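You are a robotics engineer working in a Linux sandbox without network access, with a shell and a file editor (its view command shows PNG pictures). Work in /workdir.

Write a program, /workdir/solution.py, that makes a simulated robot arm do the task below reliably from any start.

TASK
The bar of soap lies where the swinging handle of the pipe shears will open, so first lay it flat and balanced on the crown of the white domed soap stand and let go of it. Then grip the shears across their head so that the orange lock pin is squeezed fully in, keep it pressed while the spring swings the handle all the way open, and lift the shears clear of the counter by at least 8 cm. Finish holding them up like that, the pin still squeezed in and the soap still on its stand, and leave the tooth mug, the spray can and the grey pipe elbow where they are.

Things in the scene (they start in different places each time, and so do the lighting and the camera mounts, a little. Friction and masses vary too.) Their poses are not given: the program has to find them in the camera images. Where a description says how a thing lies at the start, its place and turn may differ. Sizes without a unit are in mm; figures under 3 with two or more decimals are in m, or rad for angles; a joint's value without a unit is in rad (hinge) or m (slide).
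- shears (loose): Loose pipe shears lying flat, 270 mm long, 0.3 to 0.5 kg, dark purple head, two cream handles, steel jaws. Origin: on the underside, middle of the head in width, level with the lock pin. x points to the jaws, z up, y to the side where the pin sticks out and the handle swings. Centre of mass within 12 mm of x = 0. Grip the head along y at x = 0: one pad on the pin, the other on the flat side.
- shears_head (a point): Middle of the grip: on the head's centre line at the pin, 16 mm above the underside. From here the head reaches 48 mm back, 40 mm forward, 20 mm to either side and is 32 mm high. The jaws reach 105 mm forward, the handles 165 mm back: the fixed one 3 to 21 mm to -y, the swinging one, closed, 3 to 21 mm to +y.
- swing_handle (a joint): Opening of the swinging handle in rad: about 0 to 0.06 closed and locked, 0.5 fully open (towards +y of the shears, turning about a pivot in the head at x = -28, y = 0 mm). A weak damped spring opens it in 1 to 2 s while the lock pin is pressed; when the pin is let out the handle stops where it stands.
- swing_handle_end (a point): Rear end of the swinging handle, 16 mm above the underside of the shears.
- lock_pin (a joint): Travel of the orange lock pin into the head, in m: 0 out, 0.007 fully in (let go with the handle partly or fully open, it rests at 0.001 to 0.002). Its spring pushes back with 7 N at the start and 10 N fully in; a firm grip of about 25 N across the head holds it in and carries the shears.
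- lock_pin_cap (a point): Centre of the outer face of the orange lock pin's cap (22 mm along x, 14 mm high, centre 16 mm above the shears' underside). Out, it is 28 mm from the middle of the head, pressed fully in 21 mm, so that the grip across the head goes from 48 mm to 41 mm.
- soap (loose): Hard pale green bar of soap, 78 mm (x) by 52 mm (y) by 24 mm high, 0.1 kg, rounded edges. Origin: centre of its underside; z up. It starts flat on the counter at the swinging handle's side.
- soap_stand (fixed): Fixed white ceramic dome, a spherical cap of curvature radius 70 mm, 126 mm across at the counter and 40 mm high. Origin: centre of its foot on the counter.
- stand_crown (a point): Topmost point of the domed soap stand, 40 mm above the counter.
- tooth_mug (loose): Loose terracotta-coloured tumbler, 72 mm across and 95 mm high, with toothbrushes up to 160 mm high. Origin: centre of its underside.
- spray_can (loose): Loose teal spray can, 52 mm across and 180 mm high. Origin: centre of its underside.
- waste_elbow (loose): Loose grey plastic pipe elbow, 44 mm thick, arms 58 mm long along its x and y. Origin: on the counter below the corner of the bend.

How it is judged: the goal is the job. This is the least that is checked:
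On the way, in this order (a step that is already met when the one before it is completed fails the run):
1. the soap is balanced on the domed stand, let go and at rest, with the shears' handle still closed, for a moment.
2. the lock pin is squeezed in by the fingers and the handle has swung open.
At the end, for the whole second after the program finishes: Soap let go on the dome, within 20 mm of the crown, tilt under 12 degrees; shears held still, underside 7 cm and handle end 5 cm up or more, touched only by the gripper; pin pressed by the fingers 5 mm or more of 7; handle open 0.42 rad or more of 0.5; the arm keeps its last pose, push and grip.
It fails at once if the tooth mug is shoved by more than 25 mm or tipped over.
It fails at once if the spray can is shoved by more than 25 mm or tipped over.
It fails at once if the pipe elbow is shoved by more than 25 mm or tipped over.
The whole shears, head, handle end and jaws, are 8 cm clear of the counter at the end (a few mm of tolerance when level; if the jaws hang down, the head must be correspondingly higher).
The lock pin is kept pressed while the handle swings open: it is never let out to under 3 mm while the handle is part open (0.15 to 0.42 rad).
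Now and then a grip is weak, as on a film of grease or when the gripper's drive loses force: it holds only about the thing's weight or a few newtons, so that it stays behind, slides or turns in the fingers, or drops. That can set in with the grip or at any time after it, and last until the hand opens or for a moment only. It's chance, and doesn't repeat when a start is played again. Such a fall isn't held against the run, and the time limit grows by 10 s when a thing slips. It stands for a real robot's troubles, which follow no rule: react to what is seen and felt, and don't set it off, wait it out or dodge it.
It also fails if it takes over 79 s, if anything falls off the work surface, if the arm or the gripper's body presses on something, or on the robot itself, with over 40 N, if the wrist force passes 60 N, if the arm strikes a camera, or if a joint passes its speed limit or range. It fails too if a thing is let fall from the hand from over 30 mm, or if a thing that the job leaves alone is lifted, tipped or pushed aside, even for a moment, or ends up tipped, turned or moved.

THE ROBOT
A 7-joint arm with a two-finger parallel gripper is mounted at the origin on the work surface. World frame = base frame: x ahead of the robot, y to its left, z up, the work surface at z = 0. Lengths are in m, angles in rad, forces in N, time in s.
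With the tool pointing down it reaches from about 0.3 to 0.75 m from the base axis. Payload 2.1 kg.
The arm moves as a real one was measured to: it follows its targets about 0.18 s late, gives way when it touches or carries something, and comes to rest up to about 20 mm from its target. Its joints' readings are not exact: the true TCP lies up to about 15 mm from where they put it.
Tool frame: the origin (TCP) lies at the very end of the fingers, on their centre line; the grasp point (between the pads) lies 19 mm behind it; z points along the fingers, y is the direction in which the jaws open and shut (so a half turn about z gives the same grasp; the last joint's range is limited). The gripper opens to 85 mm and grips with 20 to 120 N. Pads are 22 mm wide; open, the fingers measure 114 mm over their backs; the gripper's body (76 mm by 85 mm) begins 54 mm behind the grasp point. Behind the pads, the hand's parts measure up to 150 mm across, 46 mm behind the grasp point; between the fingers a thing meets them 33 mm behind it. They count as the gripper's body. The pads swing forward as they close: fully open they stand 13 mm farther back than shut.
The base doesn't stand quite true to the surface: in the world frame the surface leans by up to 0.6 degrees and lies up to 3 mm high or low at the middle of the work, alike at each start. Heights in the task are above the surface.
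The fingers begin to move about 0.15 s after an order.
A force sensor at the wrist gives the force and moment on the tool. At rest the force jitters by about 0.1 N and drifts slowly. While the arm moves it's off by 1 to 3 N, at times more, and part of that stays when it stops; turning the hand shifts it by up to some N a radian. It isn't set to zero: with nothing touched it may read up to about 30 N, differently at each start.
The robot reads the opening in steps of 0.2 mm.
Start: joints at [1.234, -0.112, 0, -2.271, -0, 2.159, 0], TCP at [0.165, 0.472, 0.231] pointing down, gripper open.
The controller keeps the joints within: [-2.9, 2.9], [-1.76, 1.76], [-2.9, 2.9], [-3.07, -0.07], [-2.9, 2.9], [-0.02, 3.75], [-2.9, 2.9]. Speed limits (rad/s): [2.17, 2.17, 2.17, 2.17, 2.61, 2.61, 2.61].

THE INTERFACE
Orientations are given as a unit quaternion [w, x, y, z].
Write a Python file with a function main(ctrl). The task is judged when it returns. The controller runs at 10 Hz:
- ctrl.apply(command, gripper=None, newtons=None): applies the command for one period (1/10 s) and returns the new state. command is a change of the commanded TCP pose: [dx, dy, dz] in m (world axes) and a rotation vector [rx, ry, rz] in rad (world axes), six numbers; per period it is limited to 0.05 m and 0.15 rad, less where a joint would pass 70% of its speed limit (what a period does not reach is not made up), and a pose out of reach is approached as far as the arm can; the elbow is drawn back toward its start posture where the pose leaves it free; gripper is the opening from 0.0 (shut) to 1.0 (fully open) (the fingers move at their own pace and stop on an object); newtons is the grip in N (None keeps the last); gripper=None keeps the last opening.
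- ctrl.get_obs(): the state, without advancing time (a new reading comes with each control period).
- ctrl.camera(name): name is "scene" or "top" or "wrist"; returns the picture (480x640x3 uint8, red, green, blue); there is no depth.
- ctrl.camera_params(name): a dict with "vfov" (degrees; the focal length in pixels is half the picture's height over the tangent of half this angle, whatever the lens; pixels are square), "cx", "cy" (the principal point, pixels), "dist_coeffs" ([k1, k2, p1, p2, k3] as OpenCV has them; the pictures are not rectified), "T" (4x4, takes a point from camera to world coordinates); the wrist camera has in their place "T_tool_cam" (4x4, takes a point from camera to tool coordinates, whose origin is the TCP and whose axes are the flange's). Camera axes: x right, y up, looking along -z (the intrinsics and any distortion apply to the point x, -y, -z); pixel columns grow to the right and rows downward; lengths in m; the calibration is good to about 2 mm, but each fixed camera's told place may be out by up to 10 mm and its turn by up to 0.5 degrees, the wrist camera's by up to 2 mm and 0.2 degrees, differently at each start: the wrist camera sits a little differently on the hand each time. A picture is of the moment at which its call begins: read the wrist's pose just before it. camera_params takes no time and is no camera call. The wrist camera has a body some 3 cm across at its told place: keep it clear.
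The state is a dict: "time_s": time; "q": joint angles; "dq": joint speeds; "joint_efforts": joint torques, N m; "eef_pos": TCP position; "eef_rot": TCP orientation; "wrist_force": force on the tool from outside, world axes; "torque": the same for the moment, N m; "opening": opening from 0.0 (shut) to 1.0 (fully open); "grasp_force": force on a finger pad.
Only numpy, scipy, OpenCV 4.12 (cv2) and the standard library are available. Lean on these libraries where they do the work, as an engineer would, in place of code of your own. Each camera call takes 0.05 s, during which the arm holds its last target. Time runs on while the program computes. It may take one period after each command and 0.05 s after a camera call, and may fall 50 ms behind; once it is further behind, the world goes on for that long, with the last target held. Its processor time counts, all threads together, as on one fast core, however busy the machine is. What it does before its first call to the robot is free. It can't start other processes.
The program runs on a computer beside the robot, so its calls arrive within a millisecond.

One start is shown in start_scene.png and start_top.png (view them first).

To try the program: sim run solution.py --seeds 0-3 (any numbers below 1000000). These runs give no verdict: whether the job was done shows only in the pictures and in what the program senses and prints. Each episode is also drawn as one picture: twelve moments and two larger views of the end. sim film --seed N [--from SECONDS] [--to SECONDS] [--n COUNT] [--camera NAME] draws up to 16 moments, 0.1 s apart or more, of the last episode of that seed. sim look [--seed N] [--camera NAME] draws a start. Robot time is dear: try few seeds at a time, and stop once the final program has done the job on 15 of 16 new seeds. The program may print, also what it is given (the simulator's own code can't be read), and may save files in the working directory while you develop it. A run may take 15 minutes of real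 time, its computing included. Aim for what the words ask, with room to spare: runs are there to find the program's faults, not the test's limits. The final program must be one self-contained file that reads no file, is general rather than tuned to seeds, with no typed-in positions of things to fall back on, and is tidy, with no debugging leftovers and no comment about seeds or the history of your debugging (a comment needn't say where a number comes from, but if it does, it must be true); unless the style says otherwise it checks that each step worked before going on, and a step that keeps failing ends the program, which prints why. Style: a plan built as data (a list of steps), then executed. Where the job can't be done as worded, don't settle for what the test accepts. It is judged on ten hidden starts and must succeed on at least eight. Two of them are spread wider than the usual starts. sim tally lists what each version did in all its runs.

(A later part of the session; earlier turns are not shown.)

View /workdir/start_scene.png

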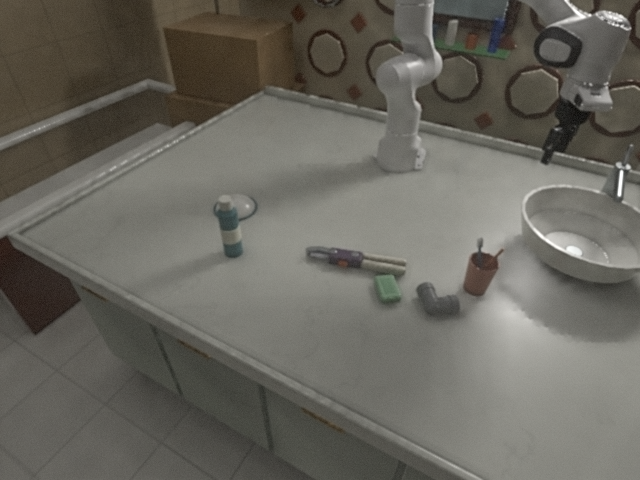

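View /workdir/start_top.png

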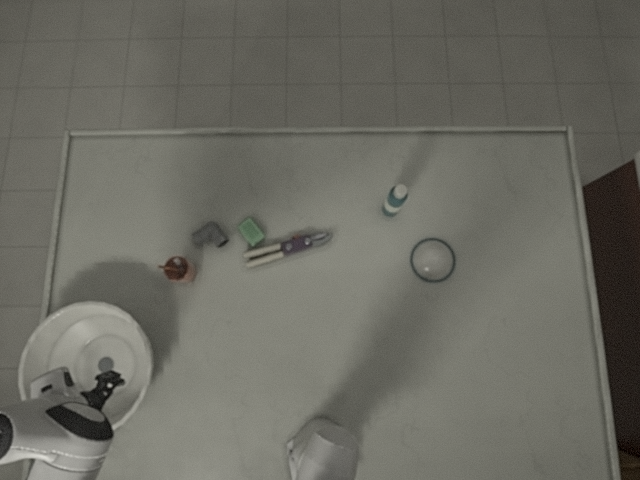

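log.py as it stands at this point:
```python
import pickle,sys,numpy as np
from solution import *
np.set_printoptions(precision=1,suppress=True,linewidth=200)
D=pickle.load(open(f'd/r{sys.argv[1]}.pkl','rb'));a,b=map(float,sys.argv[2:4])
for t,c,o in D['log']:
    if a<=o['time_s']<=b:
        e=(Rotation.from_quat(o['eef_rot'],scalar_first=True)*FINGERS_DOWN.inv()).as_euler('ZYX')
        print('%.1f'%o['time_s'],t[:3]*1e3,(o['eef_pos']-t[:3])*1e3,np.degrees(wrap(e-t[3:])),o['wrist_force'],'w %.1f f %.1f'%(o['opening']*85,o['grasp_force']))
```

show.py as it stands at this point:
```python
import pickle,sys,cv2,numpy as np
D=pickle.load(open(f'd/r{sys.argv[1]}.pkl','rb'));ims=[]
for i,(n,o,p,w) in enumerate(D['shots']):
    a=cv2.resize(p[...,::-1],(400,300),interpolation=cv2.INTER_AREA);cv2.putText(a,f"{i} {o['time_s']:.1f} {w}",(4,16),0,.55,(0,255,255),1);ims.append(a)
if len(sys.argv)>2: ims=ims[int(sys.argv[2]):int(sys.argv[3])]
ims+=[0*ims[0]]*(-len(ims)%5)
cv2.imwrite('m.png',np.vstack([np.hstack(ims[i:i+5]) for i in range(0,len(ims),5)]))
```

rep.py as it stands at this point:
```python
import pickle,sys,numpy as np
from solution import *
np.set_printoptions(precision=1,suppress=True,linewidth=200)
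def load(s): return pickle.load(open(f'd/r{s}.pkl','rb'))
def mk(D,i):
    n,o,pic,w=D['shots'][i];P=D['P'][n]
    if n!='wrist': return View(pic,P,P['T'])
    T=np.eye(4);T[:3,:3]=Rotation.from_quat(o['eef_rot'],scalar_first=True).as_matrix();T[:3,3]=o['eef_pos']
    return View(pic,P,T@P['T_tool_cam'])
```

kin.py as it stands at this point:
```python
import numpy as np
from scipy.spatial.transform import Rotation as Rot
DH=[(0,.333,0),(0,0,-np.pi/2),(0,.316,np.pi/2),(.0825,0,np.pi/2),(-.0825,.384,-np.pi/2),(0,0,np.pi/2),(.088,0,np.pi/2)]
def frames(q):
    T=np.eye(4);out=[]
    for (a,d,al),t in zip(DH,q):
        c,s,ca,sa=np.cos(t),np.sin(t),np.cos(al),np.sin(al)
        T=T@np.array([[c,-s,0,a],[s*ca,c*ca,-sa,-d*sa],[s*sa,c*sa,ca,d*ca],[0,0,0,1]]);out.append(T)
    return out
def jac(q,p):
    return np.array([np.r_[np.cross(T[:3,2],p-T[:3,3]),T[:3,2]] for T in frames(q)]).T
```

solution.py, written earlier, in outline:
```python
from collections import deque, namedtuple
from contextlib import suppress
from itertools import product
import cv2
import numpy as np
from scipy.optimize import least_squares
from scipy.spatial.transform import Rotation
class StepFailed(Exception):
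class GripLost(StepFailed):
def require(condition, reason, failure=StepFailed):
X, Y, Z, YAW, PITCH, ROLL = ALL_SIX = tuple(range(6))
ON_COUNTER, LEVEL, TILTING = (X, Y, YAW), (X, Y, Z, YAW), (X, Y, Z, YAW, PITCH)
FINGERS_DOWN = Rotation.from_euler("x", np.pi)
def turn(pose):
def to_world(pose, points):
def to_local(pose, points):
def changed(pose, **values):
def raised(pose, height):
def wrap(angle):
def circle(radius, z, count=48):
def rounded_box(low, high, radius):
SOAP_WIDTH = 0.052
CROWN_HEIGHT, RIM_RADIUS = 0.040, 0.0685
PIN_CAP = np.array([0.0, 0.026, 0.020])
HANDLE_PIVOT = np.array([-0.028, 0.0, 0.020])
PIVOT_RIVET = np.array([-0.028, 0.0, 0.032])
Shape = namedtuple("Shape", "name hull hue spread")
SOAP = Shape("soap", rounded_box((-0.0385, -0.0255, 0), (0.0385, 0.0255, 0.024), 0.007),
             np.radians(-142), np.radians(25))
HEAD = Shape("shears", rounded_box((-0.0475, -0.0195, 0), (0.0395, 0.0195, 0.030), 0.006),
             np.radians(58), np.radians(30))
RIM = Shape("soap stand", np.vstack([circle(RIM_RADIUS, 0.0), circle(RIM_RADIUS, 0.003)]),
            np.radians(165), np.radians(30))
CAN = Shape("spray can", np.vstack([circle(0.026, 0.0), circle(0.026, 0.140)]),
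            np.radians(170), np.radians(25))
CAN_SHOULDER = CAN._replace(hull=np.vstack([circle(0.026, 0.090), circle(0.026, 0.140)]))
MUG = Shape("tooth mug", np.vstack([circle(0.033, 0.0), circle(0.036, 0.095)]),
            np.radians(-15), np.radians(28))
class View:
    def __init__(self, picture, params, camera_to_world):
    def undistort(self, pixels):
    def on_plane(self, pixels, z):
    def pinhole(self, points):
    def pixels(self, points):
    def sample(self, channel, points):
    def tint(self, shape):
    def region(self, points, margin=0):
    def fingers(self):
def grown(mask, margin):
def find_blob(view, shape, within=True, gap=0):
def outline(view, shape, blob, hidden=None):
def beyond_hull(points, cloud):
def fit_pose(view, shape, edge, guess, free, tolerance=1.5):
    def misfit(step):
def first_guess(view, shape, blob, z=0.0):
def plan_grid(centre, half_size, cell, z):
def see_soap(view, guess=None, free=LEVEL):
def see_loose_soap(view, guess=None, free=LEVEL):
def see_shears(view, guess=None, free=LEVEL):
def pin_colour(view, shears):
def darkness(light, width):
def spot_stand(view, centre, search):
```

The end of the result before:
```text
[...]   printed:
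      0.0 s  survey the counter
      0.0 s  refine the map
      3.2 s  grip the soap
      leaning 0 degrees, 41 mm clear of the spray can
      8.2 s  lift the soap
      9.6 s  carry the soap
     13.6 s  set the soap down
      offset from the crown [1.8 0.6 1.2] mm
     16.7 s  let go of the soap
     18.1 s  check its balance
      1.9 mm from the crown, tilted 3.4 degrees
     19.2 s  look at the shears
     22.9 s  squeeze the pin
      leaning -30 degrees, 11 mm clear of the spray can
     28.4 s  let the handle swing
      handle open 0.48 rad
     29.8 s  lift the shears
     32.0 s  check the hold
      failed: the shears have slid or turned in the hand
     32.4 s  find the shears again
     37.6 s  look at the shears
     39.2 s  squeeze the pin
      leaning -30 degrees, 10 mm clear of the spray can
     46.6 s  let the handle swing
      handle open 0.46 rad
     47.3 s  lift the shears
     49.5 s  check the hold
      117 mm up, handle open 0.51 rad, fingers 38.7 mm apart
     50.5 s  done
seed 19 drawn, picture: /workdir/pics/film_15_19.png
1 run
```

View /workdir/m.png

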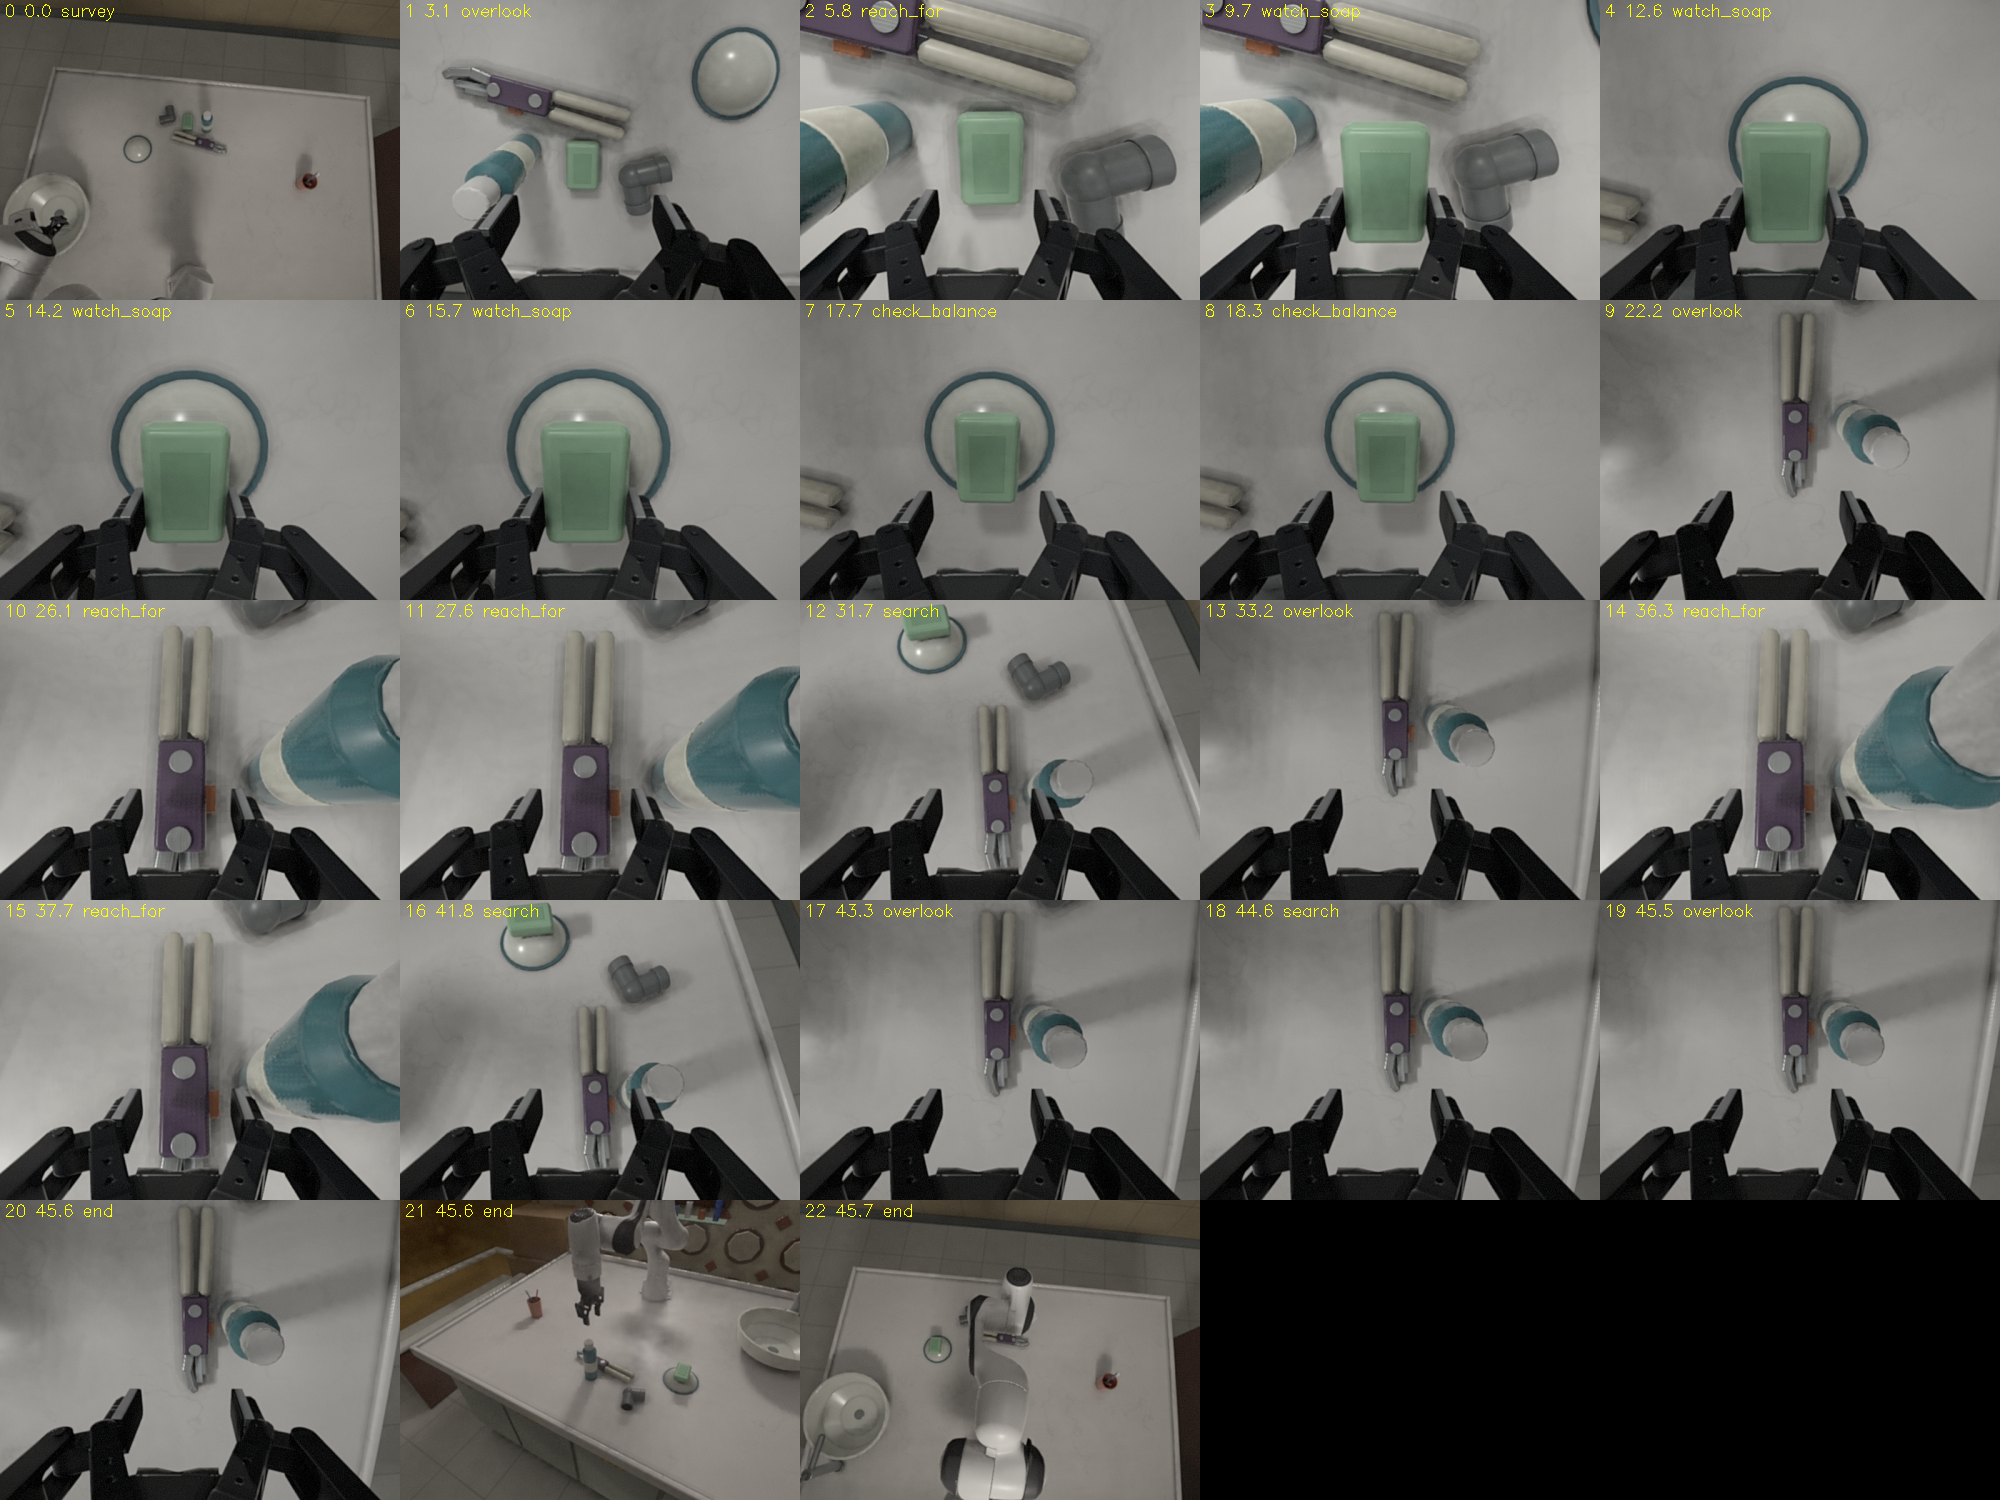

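```bash
cd /workdir; sim film --seed 7 --from 27.5 --to 29.6 --n 4 --camera scene;  sim film --seed 7 --from 27.5 --to 29.6 --n 4 --camera top; python3 log.py 7 25.8 29.6; python3 show.py 19 9 30
```

View /workdir/m.png

```text
picture: /workdir/pics/part_0_7.png
picture: /workdir/pics/part_1_7.png
25.9 [620.6 -19.5  57.3] [0.4 0.7 0.5] [0.2 0.3 0.3] [-0.6 -9.2 -0.2] w 59.0 f 0.0
26.0 [620.6 -19.5  57.3] [ 0.   0.4 -0.2] [0.4 0.2 0.3] [-0.7 -9.1 -0.2] w 59.0 f 0.0
26.1 [620.6 -19.5  57.3] [-0.1  0.3 -0.4] [0.6 0.2 0.4] [-0.8 -9.4  0. ] w 59.0 f 0.0
26.2 [620.2 -18.8  57.5] [ 0.5 -0.6 -0.3] [0.8 0.2 0.4] [-0.9 -9.5  0. ] w 59.0 f 0.0
26.3 [619.1 -17.3  58. ] [ 1.7 -2.1 -0.6] [0.9 0.2 0.5] [-1.  -9.2 -0.1] w 59.0 f 0.0
26.4 [618.1 -15.8  58.5] [ 3.2 -3.  -0.8] [1.1 0.3 0.6] [-0.9 -9.5 -0. ] w 59.0 f 0.0
26.5 [617.6 -15.1  58.7] [ 4.2 -2.5 -0.8] [1.2 0.3 0.7] [-0.3 -9.6 -0.1] w 59.0 f 0.0
26.6 [617.6 -15.1  58.7] [ 4.3 -1.3 -1. ] [1.2 0.3 0.7] [-0.4 -9.6  0.5] w 59.0 f 0.0
26.7 [617.6 -15.1  58.7] [ 3.7 -0.5 -1.7] [1.  0.3 0.6] [-0.5 -9.5  0.1] w 59.0 f 0.0
26.8 [617.6 -15.1  58.7] [ 2.9 -0.1 -2.5] [0.7 0.2 0.3] [-0.7 -8.9 -0.3] w 59.0 f 0.0
26.9 [617.6 -15.1  58.7] [ 2.2  0.  -3.2] [0.4 0.2 0.1] [-0.3 -9.6 -0.1] w 59.0 f 0.0
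27.0 [617.6 -15.1  58.7] [ 1.9 -0.  -3.4] [0.2 0.1 0. ] [-0.5 -9.7  0.1] w 59.0 f 0.0
27.1 [617.6 -15.1  58.7] [ 1.8 -0.2 -3.3] [ 0.1  0.1 -0. ] [-0.6 -9.9  0.3] w 59.0 f 0.0
27.2 [617.6 -15.1  58.7] [ 1.8 -0.3 -2.6] [ 0.1  0.1 -0. ] [-0.2 -9.7 -0.2] w 59.0 f 0.0
27.3 [617.6 -15.1  58.7] [ 1.5 -0.4 -1.5] [0.1 0.1 0. ] [-0.6 -9.6  0. ] w 59.0 f 0.0
27.4 [617.6 -15.1  58.7] [ 1.1 -0.2 -0.5] [0.1 0.1 0. ] [-0.9 -9.6 -0.3] w 59.0 f 0.0
27.5 [617.6 -15.1  58.7] [ 0.7 -0.1  0.3] [0.1 0.1 0.1] [-0.5 -9.3 -0.1] w 59.0 f 0.0
27.6 [617.6 -15.1  58.7] [0.2 0.2 0.5] [0.1 0.  0. ] [-0.7 -9.7  0.1] w 59.0 f 0.0
27.8 [617.6 -15.1  58.1] [-0.3  0.3  0.7] [ 0. -0.  0.] [-0.8 -9.5 -0.1] w 59.0 f 0.0
27.9 [617.6 -15.1  56.4] [-0.5  0.2  2.1] [ 0. -0.  0.] [-0.6 -9.8  0.2] w 59.0 f 0.0
28.0 [617.7 -15.1  53.9] [-0.8 -0.   4.4] [ 0. -0.  0.] [-0.5 -9.8  0.1] w 59.0 f 0.0
28.1 [617.7 -15.1  50.5] [-1.2 -0.2  7.2] [-0.  -0.1  0. ] [-0.7 -9.8  0. ] w 59.0 f 0.0
28.2 [617.7 -15.1  46.7] [-1.9 -0.2 10.1] [-0.1 -0.1  0. ] [-0.7 -9.5  0.3] w 59.0 f 0.0
28.3 [617.7 -15.1  42.4] [-2.6 -0.1 12.6] [-0.2 -0.2  0. ] [-0.4 -8.5  0.7] w 59.0 f 0.0
28.4 [617.8 -15.1  38. ] [-3.   0.1 13.5] [-0.3 -0.3 -0. ] [-0.2 -9.3  0.3] w 59.0 f 0.0
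28.5 [617.8 -15.1  33.6] [-3.6  0.3 12.3] [-0.5 -0.3 -0.2] [-0.8 -9.9  0.4] w 59.0 f 0.0
28.6 [617.8 -15.1  29.4] [-4.7  0.6  9.5] [-0.8 -0.4 -0.5] [-1.1 -8.9  0.4] w 59.0 f 0.0
28.7 [617.8 -15.1  25.5] [-5.9  0.8  6.6] [-1.1 -0.5 -0.8] [-1.5 -9.1 -0.2] w 59.0 f 0.8
28.8 [617.9 -15.1  22.2] [-3.5  0.7  9.1] [-1.1 -0.4 -0.5] [-1.8 -9.2  4.2] w 59.0 f 2.3
28.9 [617.9 -15.1  19.6] [-2.4  0.8 11.9] [-1.  -0.2 -0.4] [-2.1 -9.3  4.1] w 59.0 f 1.9
29.0 [617.9 -15.1  17.9] [-1.5  0.5 12.8] [-0.7 -0.1 -0.2] [ -2.1 -10.2   6.3] w 59.0 f 3.0
29.1 [617.9 -15.1  17.3] [ 0.3  0.  12.4] [-0.3  0.1  0.1] [-0.4 -9.6  7.2] w 59.0 f 3.5
29.2 [618.2 -15.1  29.7] [ 2.9 -0.5 -1.8] [0.3 0.1 0.4] [ 1.2 -9.7  6.5] w 59.0 f 3.3
29.3 [621.1 -15.6  27.9] [ 1.9 -0.3 -0.9] [0.  0.  0.2] [ 0.2 -9.6  3.8] w 59.0 f 1.9
29.4 [621.1 -15.6  27.9] [ 2.  -0.3 -0.8] [0.1 0.  0.2] [-0.5 -9.6  3.5] w 59.0 f 1.6
29.5 [621.1 -15.6  27.9] [ 1.9 -0.4 -0.8] [0.2 0.  0.2] [-0.8 -9.5  3.8] w 59.0 f 1.7
29.6 [621.1 -15.6  27.9] [ 1.8 -0.4 -0.8] [0.2 0.1 0.2] [-0.8 -9.8  3.5] w 59.0 f 1.7
```

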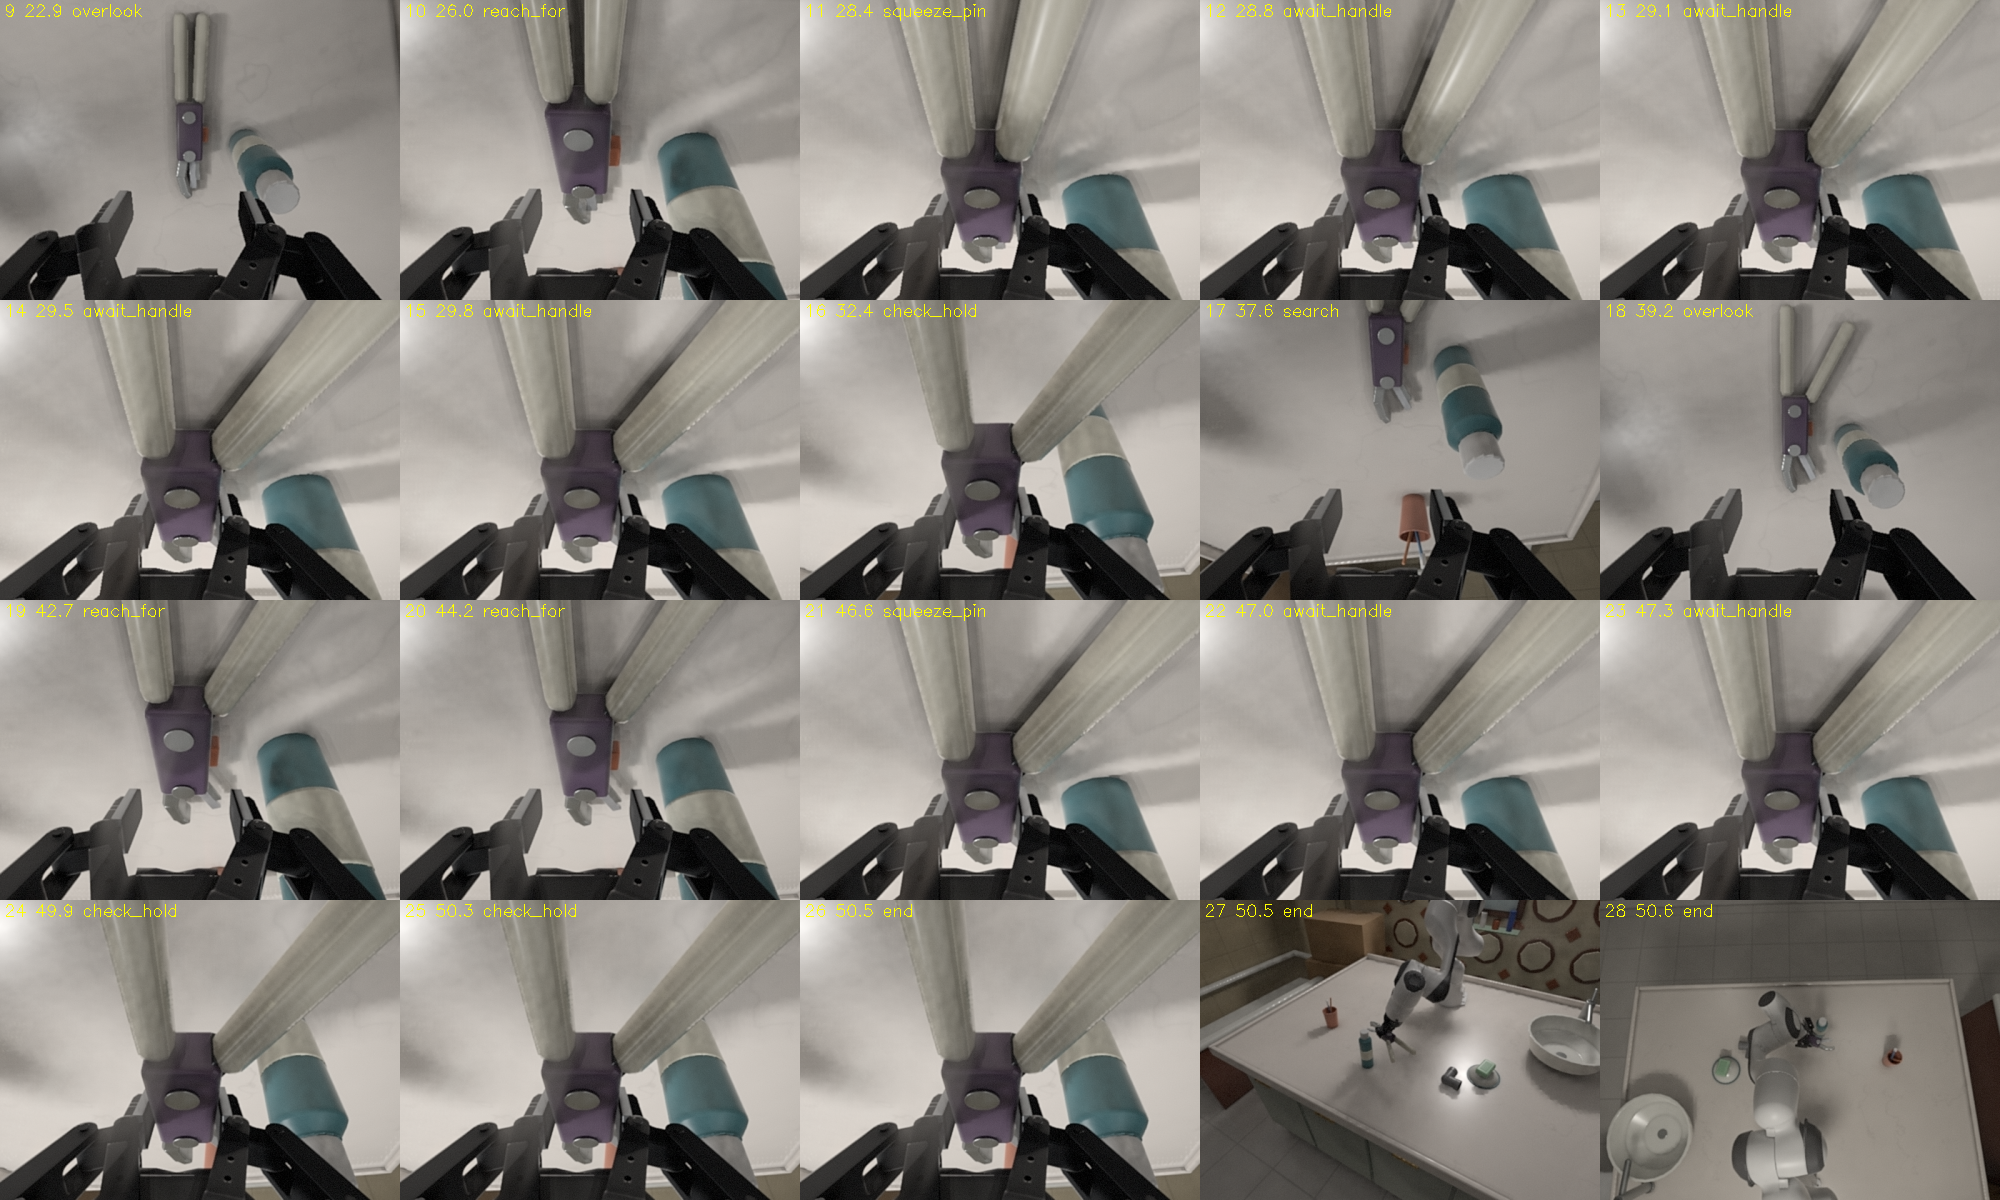

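```bash
cd /workdir; python3 - <<'E'
from rep import *
D=load(7)
for i in (1,9,13,17):
    v=mk(D,i);print(i,'can',see_upright(v,CAN,np.array([.705,-.005,.012,0,0,0]))[:3]*1e3,'shears',see_shears(v)[:3]*1e3)
D=load(19);v0=mk(D,11);sh=see_shears(v0,see_shears(mk(D,10)));px=v0.pixels(to_world(sh,[PIVOT_RIVET]))[0]
print([head_shift(v0,mk(D,i),px) for i in (12,15,16,21,24)])
E
python3 log.py 19 27.7 32.4
cat > simarm.py <<'E'
from kin import *
from solution import *
class Fake:
    def __init__(s,q,rng):
        s.q0=np.array(q);T=frames(q)[-1];s.p0=T[:3,3]+.2804*T[:3,2];s.R0=Rotation.from_matrix(T[:3,:3]);s.J=jac(q,s.p0);s.Ji=np.linalg.pinv(s.J)
        s.d=np.array([3.5,4.5,5,9.5,7,17,16])*1e-3*rng.uniform(.8,1.3,7);s.q=rng.uniform(-1,1,7)*s.d;s.c=np.zeros(7);s.f=np.zeros(7);s.hist=[s.c]*7;s.t=0;s.L=[]
    def get_obs(s):
        x=s.J@s.q;return dict(time_s=s.t,eef_pos=s.p0+x[:3],eef_rot=(Rotation.from_rotvec(x[3:])*s.R0).as_quat(scalar_first=True),wrist_force=np.zeros(3),opening=1,q=s.q0+s.q)
    def apply(s,c,*a):
        s.c=s.c+s.Ji@c
        for k in range(10):
            s.hist=s.hist[1:]+[s.c];s.f+=(s.hist[0]-s.f)*.2;e=s.f-s.q;s.q+=.12*(e-np.clip(e,-s.d,s.d))
        s.t+=.1;o=s.get_obs();s.L.append(o['eef_pos']);return o
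def trial(fn,n=40):
    rng=np.random.default_rng(0);R=[]
    for k in range(n):
        f=Fake([0,rng.uniform(.3,.7),0,rng.uniform(-2.2,-1.5),0,2.3,1.5],rng);a=Arm(f);g=raised(a.target,-.03)
        a.move(g,.14,settle=.002);g=g+np.r_[rng.normal(0,.002,3),0,0,0];g=raised(g,-.042);t=f.t;f.L=[];fn(a,g);t=f.t-t;a.wait(.3);L=np.array(f.L)
        low=L[:,2]<g[2]+.028;R.append((np.linalg.norm(L[low,:2]-g[:2],axis=1).max()*1e3,(g[2]-L[:,2].min())*1e3,np.linalg.norm(L[-1]-g[:3])*1e3,t))
    R=np.array(R);return 'lateral, undershoot, final, time: mean',R.mean(0).round(1),'max',R.max(0).round(1)
if __name__=='__main__':
  for sp in (.04,.025,.015): print(sp,*trial(lambda a,g:a.glide(g,sp,7,settle=.0015)))
E
python3 simarm.py
```

```text
27.7 [607.5 -85.6  19.9] [-1.1 -0.1  0.5] [0. 0. 0.] [-3.8 -9.4  8.9] w 59.0 f 0.0
27.8 [607.5 -85.6  19.9] [-0.3 -0.3  0.5] [-0.  -0.   0.1] [-3.5 -9.5  8.6] w 59.0 f 0.0
27.9 [607.5 -85.6  19.9] [ 0.2 -0.5  0.3] [-0.  -0.   0.1] [-3.6 -9.3  9.2] w 59.0 f 0.0
28.0 [607.5 -85.6  19.9] [ 0.4 -0.6  0.1] [-0.  -0.1  0.2] [-3.7 -9.3  8.9] w 59.0 f 0.0
28.1 [607.5 -85.6  19.9] [ 0.3 -0.6  0. ] [-0.  -0.1  0.2] [-3.8 -9.6  8.8] w 53.2 f 0.0
28.2 [607.5 -85.6  19.9] [ 1.9 -0.7  1.6] [-0.1 -0.2  0.4] [-10.4  -6.5  31. ] w 39.2 f 66.8
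28.3 [607.5 -85.6  19.9] [ 3.2 -0.6  2.2] [-0.1 -0.2  0.6] [-4.3 -7.1 14.1] w 38.7 f 75.6
28.4 [607.5 -85.6  19.9] [ 3.5 -0.6  2.2] [-0.1 -0.2  0.6] [-4.  -8.4 11.3] w 38.7 f 74.4
28.6 [607.5 -85.6  19.9] [ 3.5 -0.6  2.2] [-0.1 -0.2  0.6] [-3.5 -9.4 10.5] w 38.7 f 74.1
28.7 [607.5 -85.6  19.9] [ 3.5 -0.6  2.2] [-0.1 -0.2  0.6] [-3.8 -9.3 10.6] w 38.7 f 74.1
28.8 [607.5 -85.6  19.9] [ 3.5 -0.6  2.2] [-0.1 -0.2  0.6] [-3.8 -9.1 10.3] w 38.7 f 74.1
28.9 [607.5 -85.6  19.9] [ 3.5 -0.6  2.3] [-0.1 -0.2  0.6] [-3.7 -9.1  9.9] w 38.7 f 73.9
29.0 [607.5 -85.6  19.9] [ 3.5 -0.6  2.3] [-0.1 -0.2  0.6] [-3.9 -9.5  9.6] w 38.7 f 73.9
29.1 [607.5 -85.6  19.9] [ 3.6 -0.6  2.3] [-0.1 -0.3  0.6] [-3.6 -9.1  9.6] w 38.7 f 73.9
29.3 [607.5 -85.6  19.9] [ 3.6 -0.6  2.3] [-0.1 -0.3  0.6] [-3.8 -9.1  9.6] w 38.7 f 73.9
29.4 [607.5 -85.6  19.9] [ 3.6 -0.7  2.3] [-0.  -0.3  0.6] [-3.6 -9.1  9.9] w 38.7 f 73.9
29.5 [607.5 -85.6  19.9] [ 3.5 -0.7  2.3] [-0.  -0.3  0.6] [-3.6 -9.1  9.8] w 38.7 f 73.9
29.6 [607.5 -85.6  19.9] [ 3.5 -0.7  2.3] [-0.  -0.3  0.6] [-3.6 -9.1  9.5] w 38.7 f 73.9
29.7 [607.5 -85.6  19.9] [ 3.5 -0.7  2.3] [-0.  -0.3  0.6] [-3.6 -9.2  9.8] w 38.7 f 73.9
29.8 [607.5 -85.6  19.9] [ 3.6 -0.7  2.3] [-0.  -0.3  0.6] [-3.7 -9.   9.8] w 38.7 f 73.9
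30.0 [607.5 -85.6  20.9] [ 3.6 -0.7  1.3] [-0.  -0.4  0.6] [-3.6 -9.2  9.5] w 38.7 f 73.8
30.1 [607.5 -85.6  23.8] [ 3.6 -0.7 -1.7] [-0.  -0.4  0.6] [-3.6 -9.4  9.5] w 38.7 f 73.8
30.2 [607.5 -85.6  28.4] [ 3.6 -0.7 -6.2] [-0.  -0.4  0.6] [-3.5 -9.   9.4] w 38.7 f 73.8
30.3 [607.5 -85.6  34.4] [  3.6  -0.7 -12.2] [-0.  -0.4  0.7] [-3.8 -8.7  9. ] w 38.7 f 73.8
30.4 [607.5 -85.6  41.6] [  3.6  -0.9 -19.2] [-0.1 -0.4  0.7] [-3.7 -9.4  5.8] w 38.7 f 73.2
30.5 [607.5 -85.6  49.7] [  4.   -1.3 -26.5] [-0.1 -0.3  0.8] [-3.6 -9.5  3.9] w 38.7 f 73.0
30.6 [607.5 -85.6  58.5] [  4.1  -1.7 -30.9] [-0.4 -0.4  0.8] [-3.9 -9.7  3.4] w 38.7 f 73.0
30.7 [607.5 -85.6  67.8] [  4.   -2.3 -30.1] [-0.9 -0.4  1. ] [ -4.1 -10.4   3.4] w 38.7 f 73.1
30.8 [607.5 -85.6  77.4] [  4.1  -2.5 -24.7] [-1.3 -0.5  1. ] [ -4.  -10.    4.3] w 38.7 f 73.1
30.9 [607.5 -85.6  86.9] [  4.4  -2.  -17.6] [-1.2 -0.4  0.9] [-3.6 -8.4  5.1] w 38.7 f 73.1
31.0 [607.5 -85.6  96.2] [  4.7  -1.2 -12. ] [-0.9 -0.2  0.8] [-4.2 -9.2  5.3] w 38.7 f 73.1
31.1 [607.5 -85.6 105.1] [  4.7  -0.7 -10. ] [-0.6 -0.1  0.6] [-3.5 -9.1  4.8] w 38.7 f 73.1
31.2 [607.5 -85.6 113.2] [  3.7  -0.5 -12. ] [-0.4 -0.1  0.4] [-4.  -9.2  5.6] w 38.7 f 73.1
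31.3 [607.5 -85.6 120.4] [  2.   -0.6 -15.8] [-0.2 -0.1  0.2] [-3.9 -9.6  4.4] w 39.2 f 57.6
31.4 [607.5 -85.6 126.4] [  0.5  -0.8 -18.4] [-0.1 -0.2 -0. ] [-3.9 -9.8  4.1] w 38.5 f 78.1
31.5 [607.5 -85.6 130.9] [ -0.3  -0.9 -17.7] [-0.1 -0.2 -0.1] [-3.3 -9.7  4. ] w 38.5 f 78.1
31.6 [607.5 -85.6 133.9] [ -0.7  -0.7 -13.3] [-0.1 -0.2 -0.1] [-3.3 -9.6  4.1] w 38.5 f 78.1
31.7 [607.5 -85.6 134.9] [-0.7 -0.4 -6.1] [-0.1 -0.1 -0. ] [-2.6 -9.1  5. ] w 38.5 f 78.1
31.8 [607.5 -85.6 134.9] [-0.6  0.1  0.7] [-0.1  0.1  0.1] [ -3.4 -10.    5.5] w 38.5 f 78.2
31.9 [607.5 -85.6 134.9] [-0.5  0.5  4. ] [-0.1  0.2  0.2] [-3.5 -9.3  5.4] w 38.5 f 78.2
32.0 [607.5 -85.6 134.9] [-0.8  0.8  3.9] [-0.1  0.2  0.2] [-3.4 -8.8  4.7] w 38.5 f 78.2
32.1 [607.5 -85.6 134.9] [-1.8  1.1  2.9] [ 0.   0.1 -0. ] [-3.9 -9.4  4.7] w 38.5 f 78.2
32.2 [607.5 -85.6 134.9] [-2.7  1.3  2. ] [ 0.1  0.1 -0.1] [-3.8 -9.7  4.6] w 38.5 f 78.2
32.3 [607.5 -85.6 134.9] [-3.2  1.4  1.6] [ 0.2  0.1 -0.2] [-3.7 -9.5  4.8] w 38.5 f 78.2
32.4 [607.5 -85.6 134.9] [-3.2  1.5  1.6] [ 0.2  0.1 -0.2] [-3.7 -9.5  4.8] w 38.5 f 78.2
0.04 lateral, undershoot, final, time: mean [ 1.9 -0.3  0.5  1.9] max [ 3.9 -0.2  1.1  2.1]
0.025 lateral, undershoot, final, time: mean [ 1.9 -0.2  0.4  2.4] max [ 3.9 -0.2  1.   2.6]
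0.015 lateral, undershoot, final, time: mean [ 1.9 -0.1  0.3  3.5] max [ 3.9 -0.1  0.9  3.8]
Traceback (most recent call last):
  File "<stdin>", line 4, in <module>
  File "/workdir/solution.py", line 324, in see_upright
    return fit_pose(view, shape, outline(view, shape, blob, view.fingers()), guess, (X, Y), 2.0)
  File "/workdir/solution.py", line 237, in fit_pose
    require(error < tolerance,
    ~~~~~~~^^^^^^^^^^^^^^^^^^^
  File "/workdir/solution.py", line 29, in require
    raise failure(reason)
solution.StepFailed: what is seen does not fit the spray can (2.2 pixels off)
```

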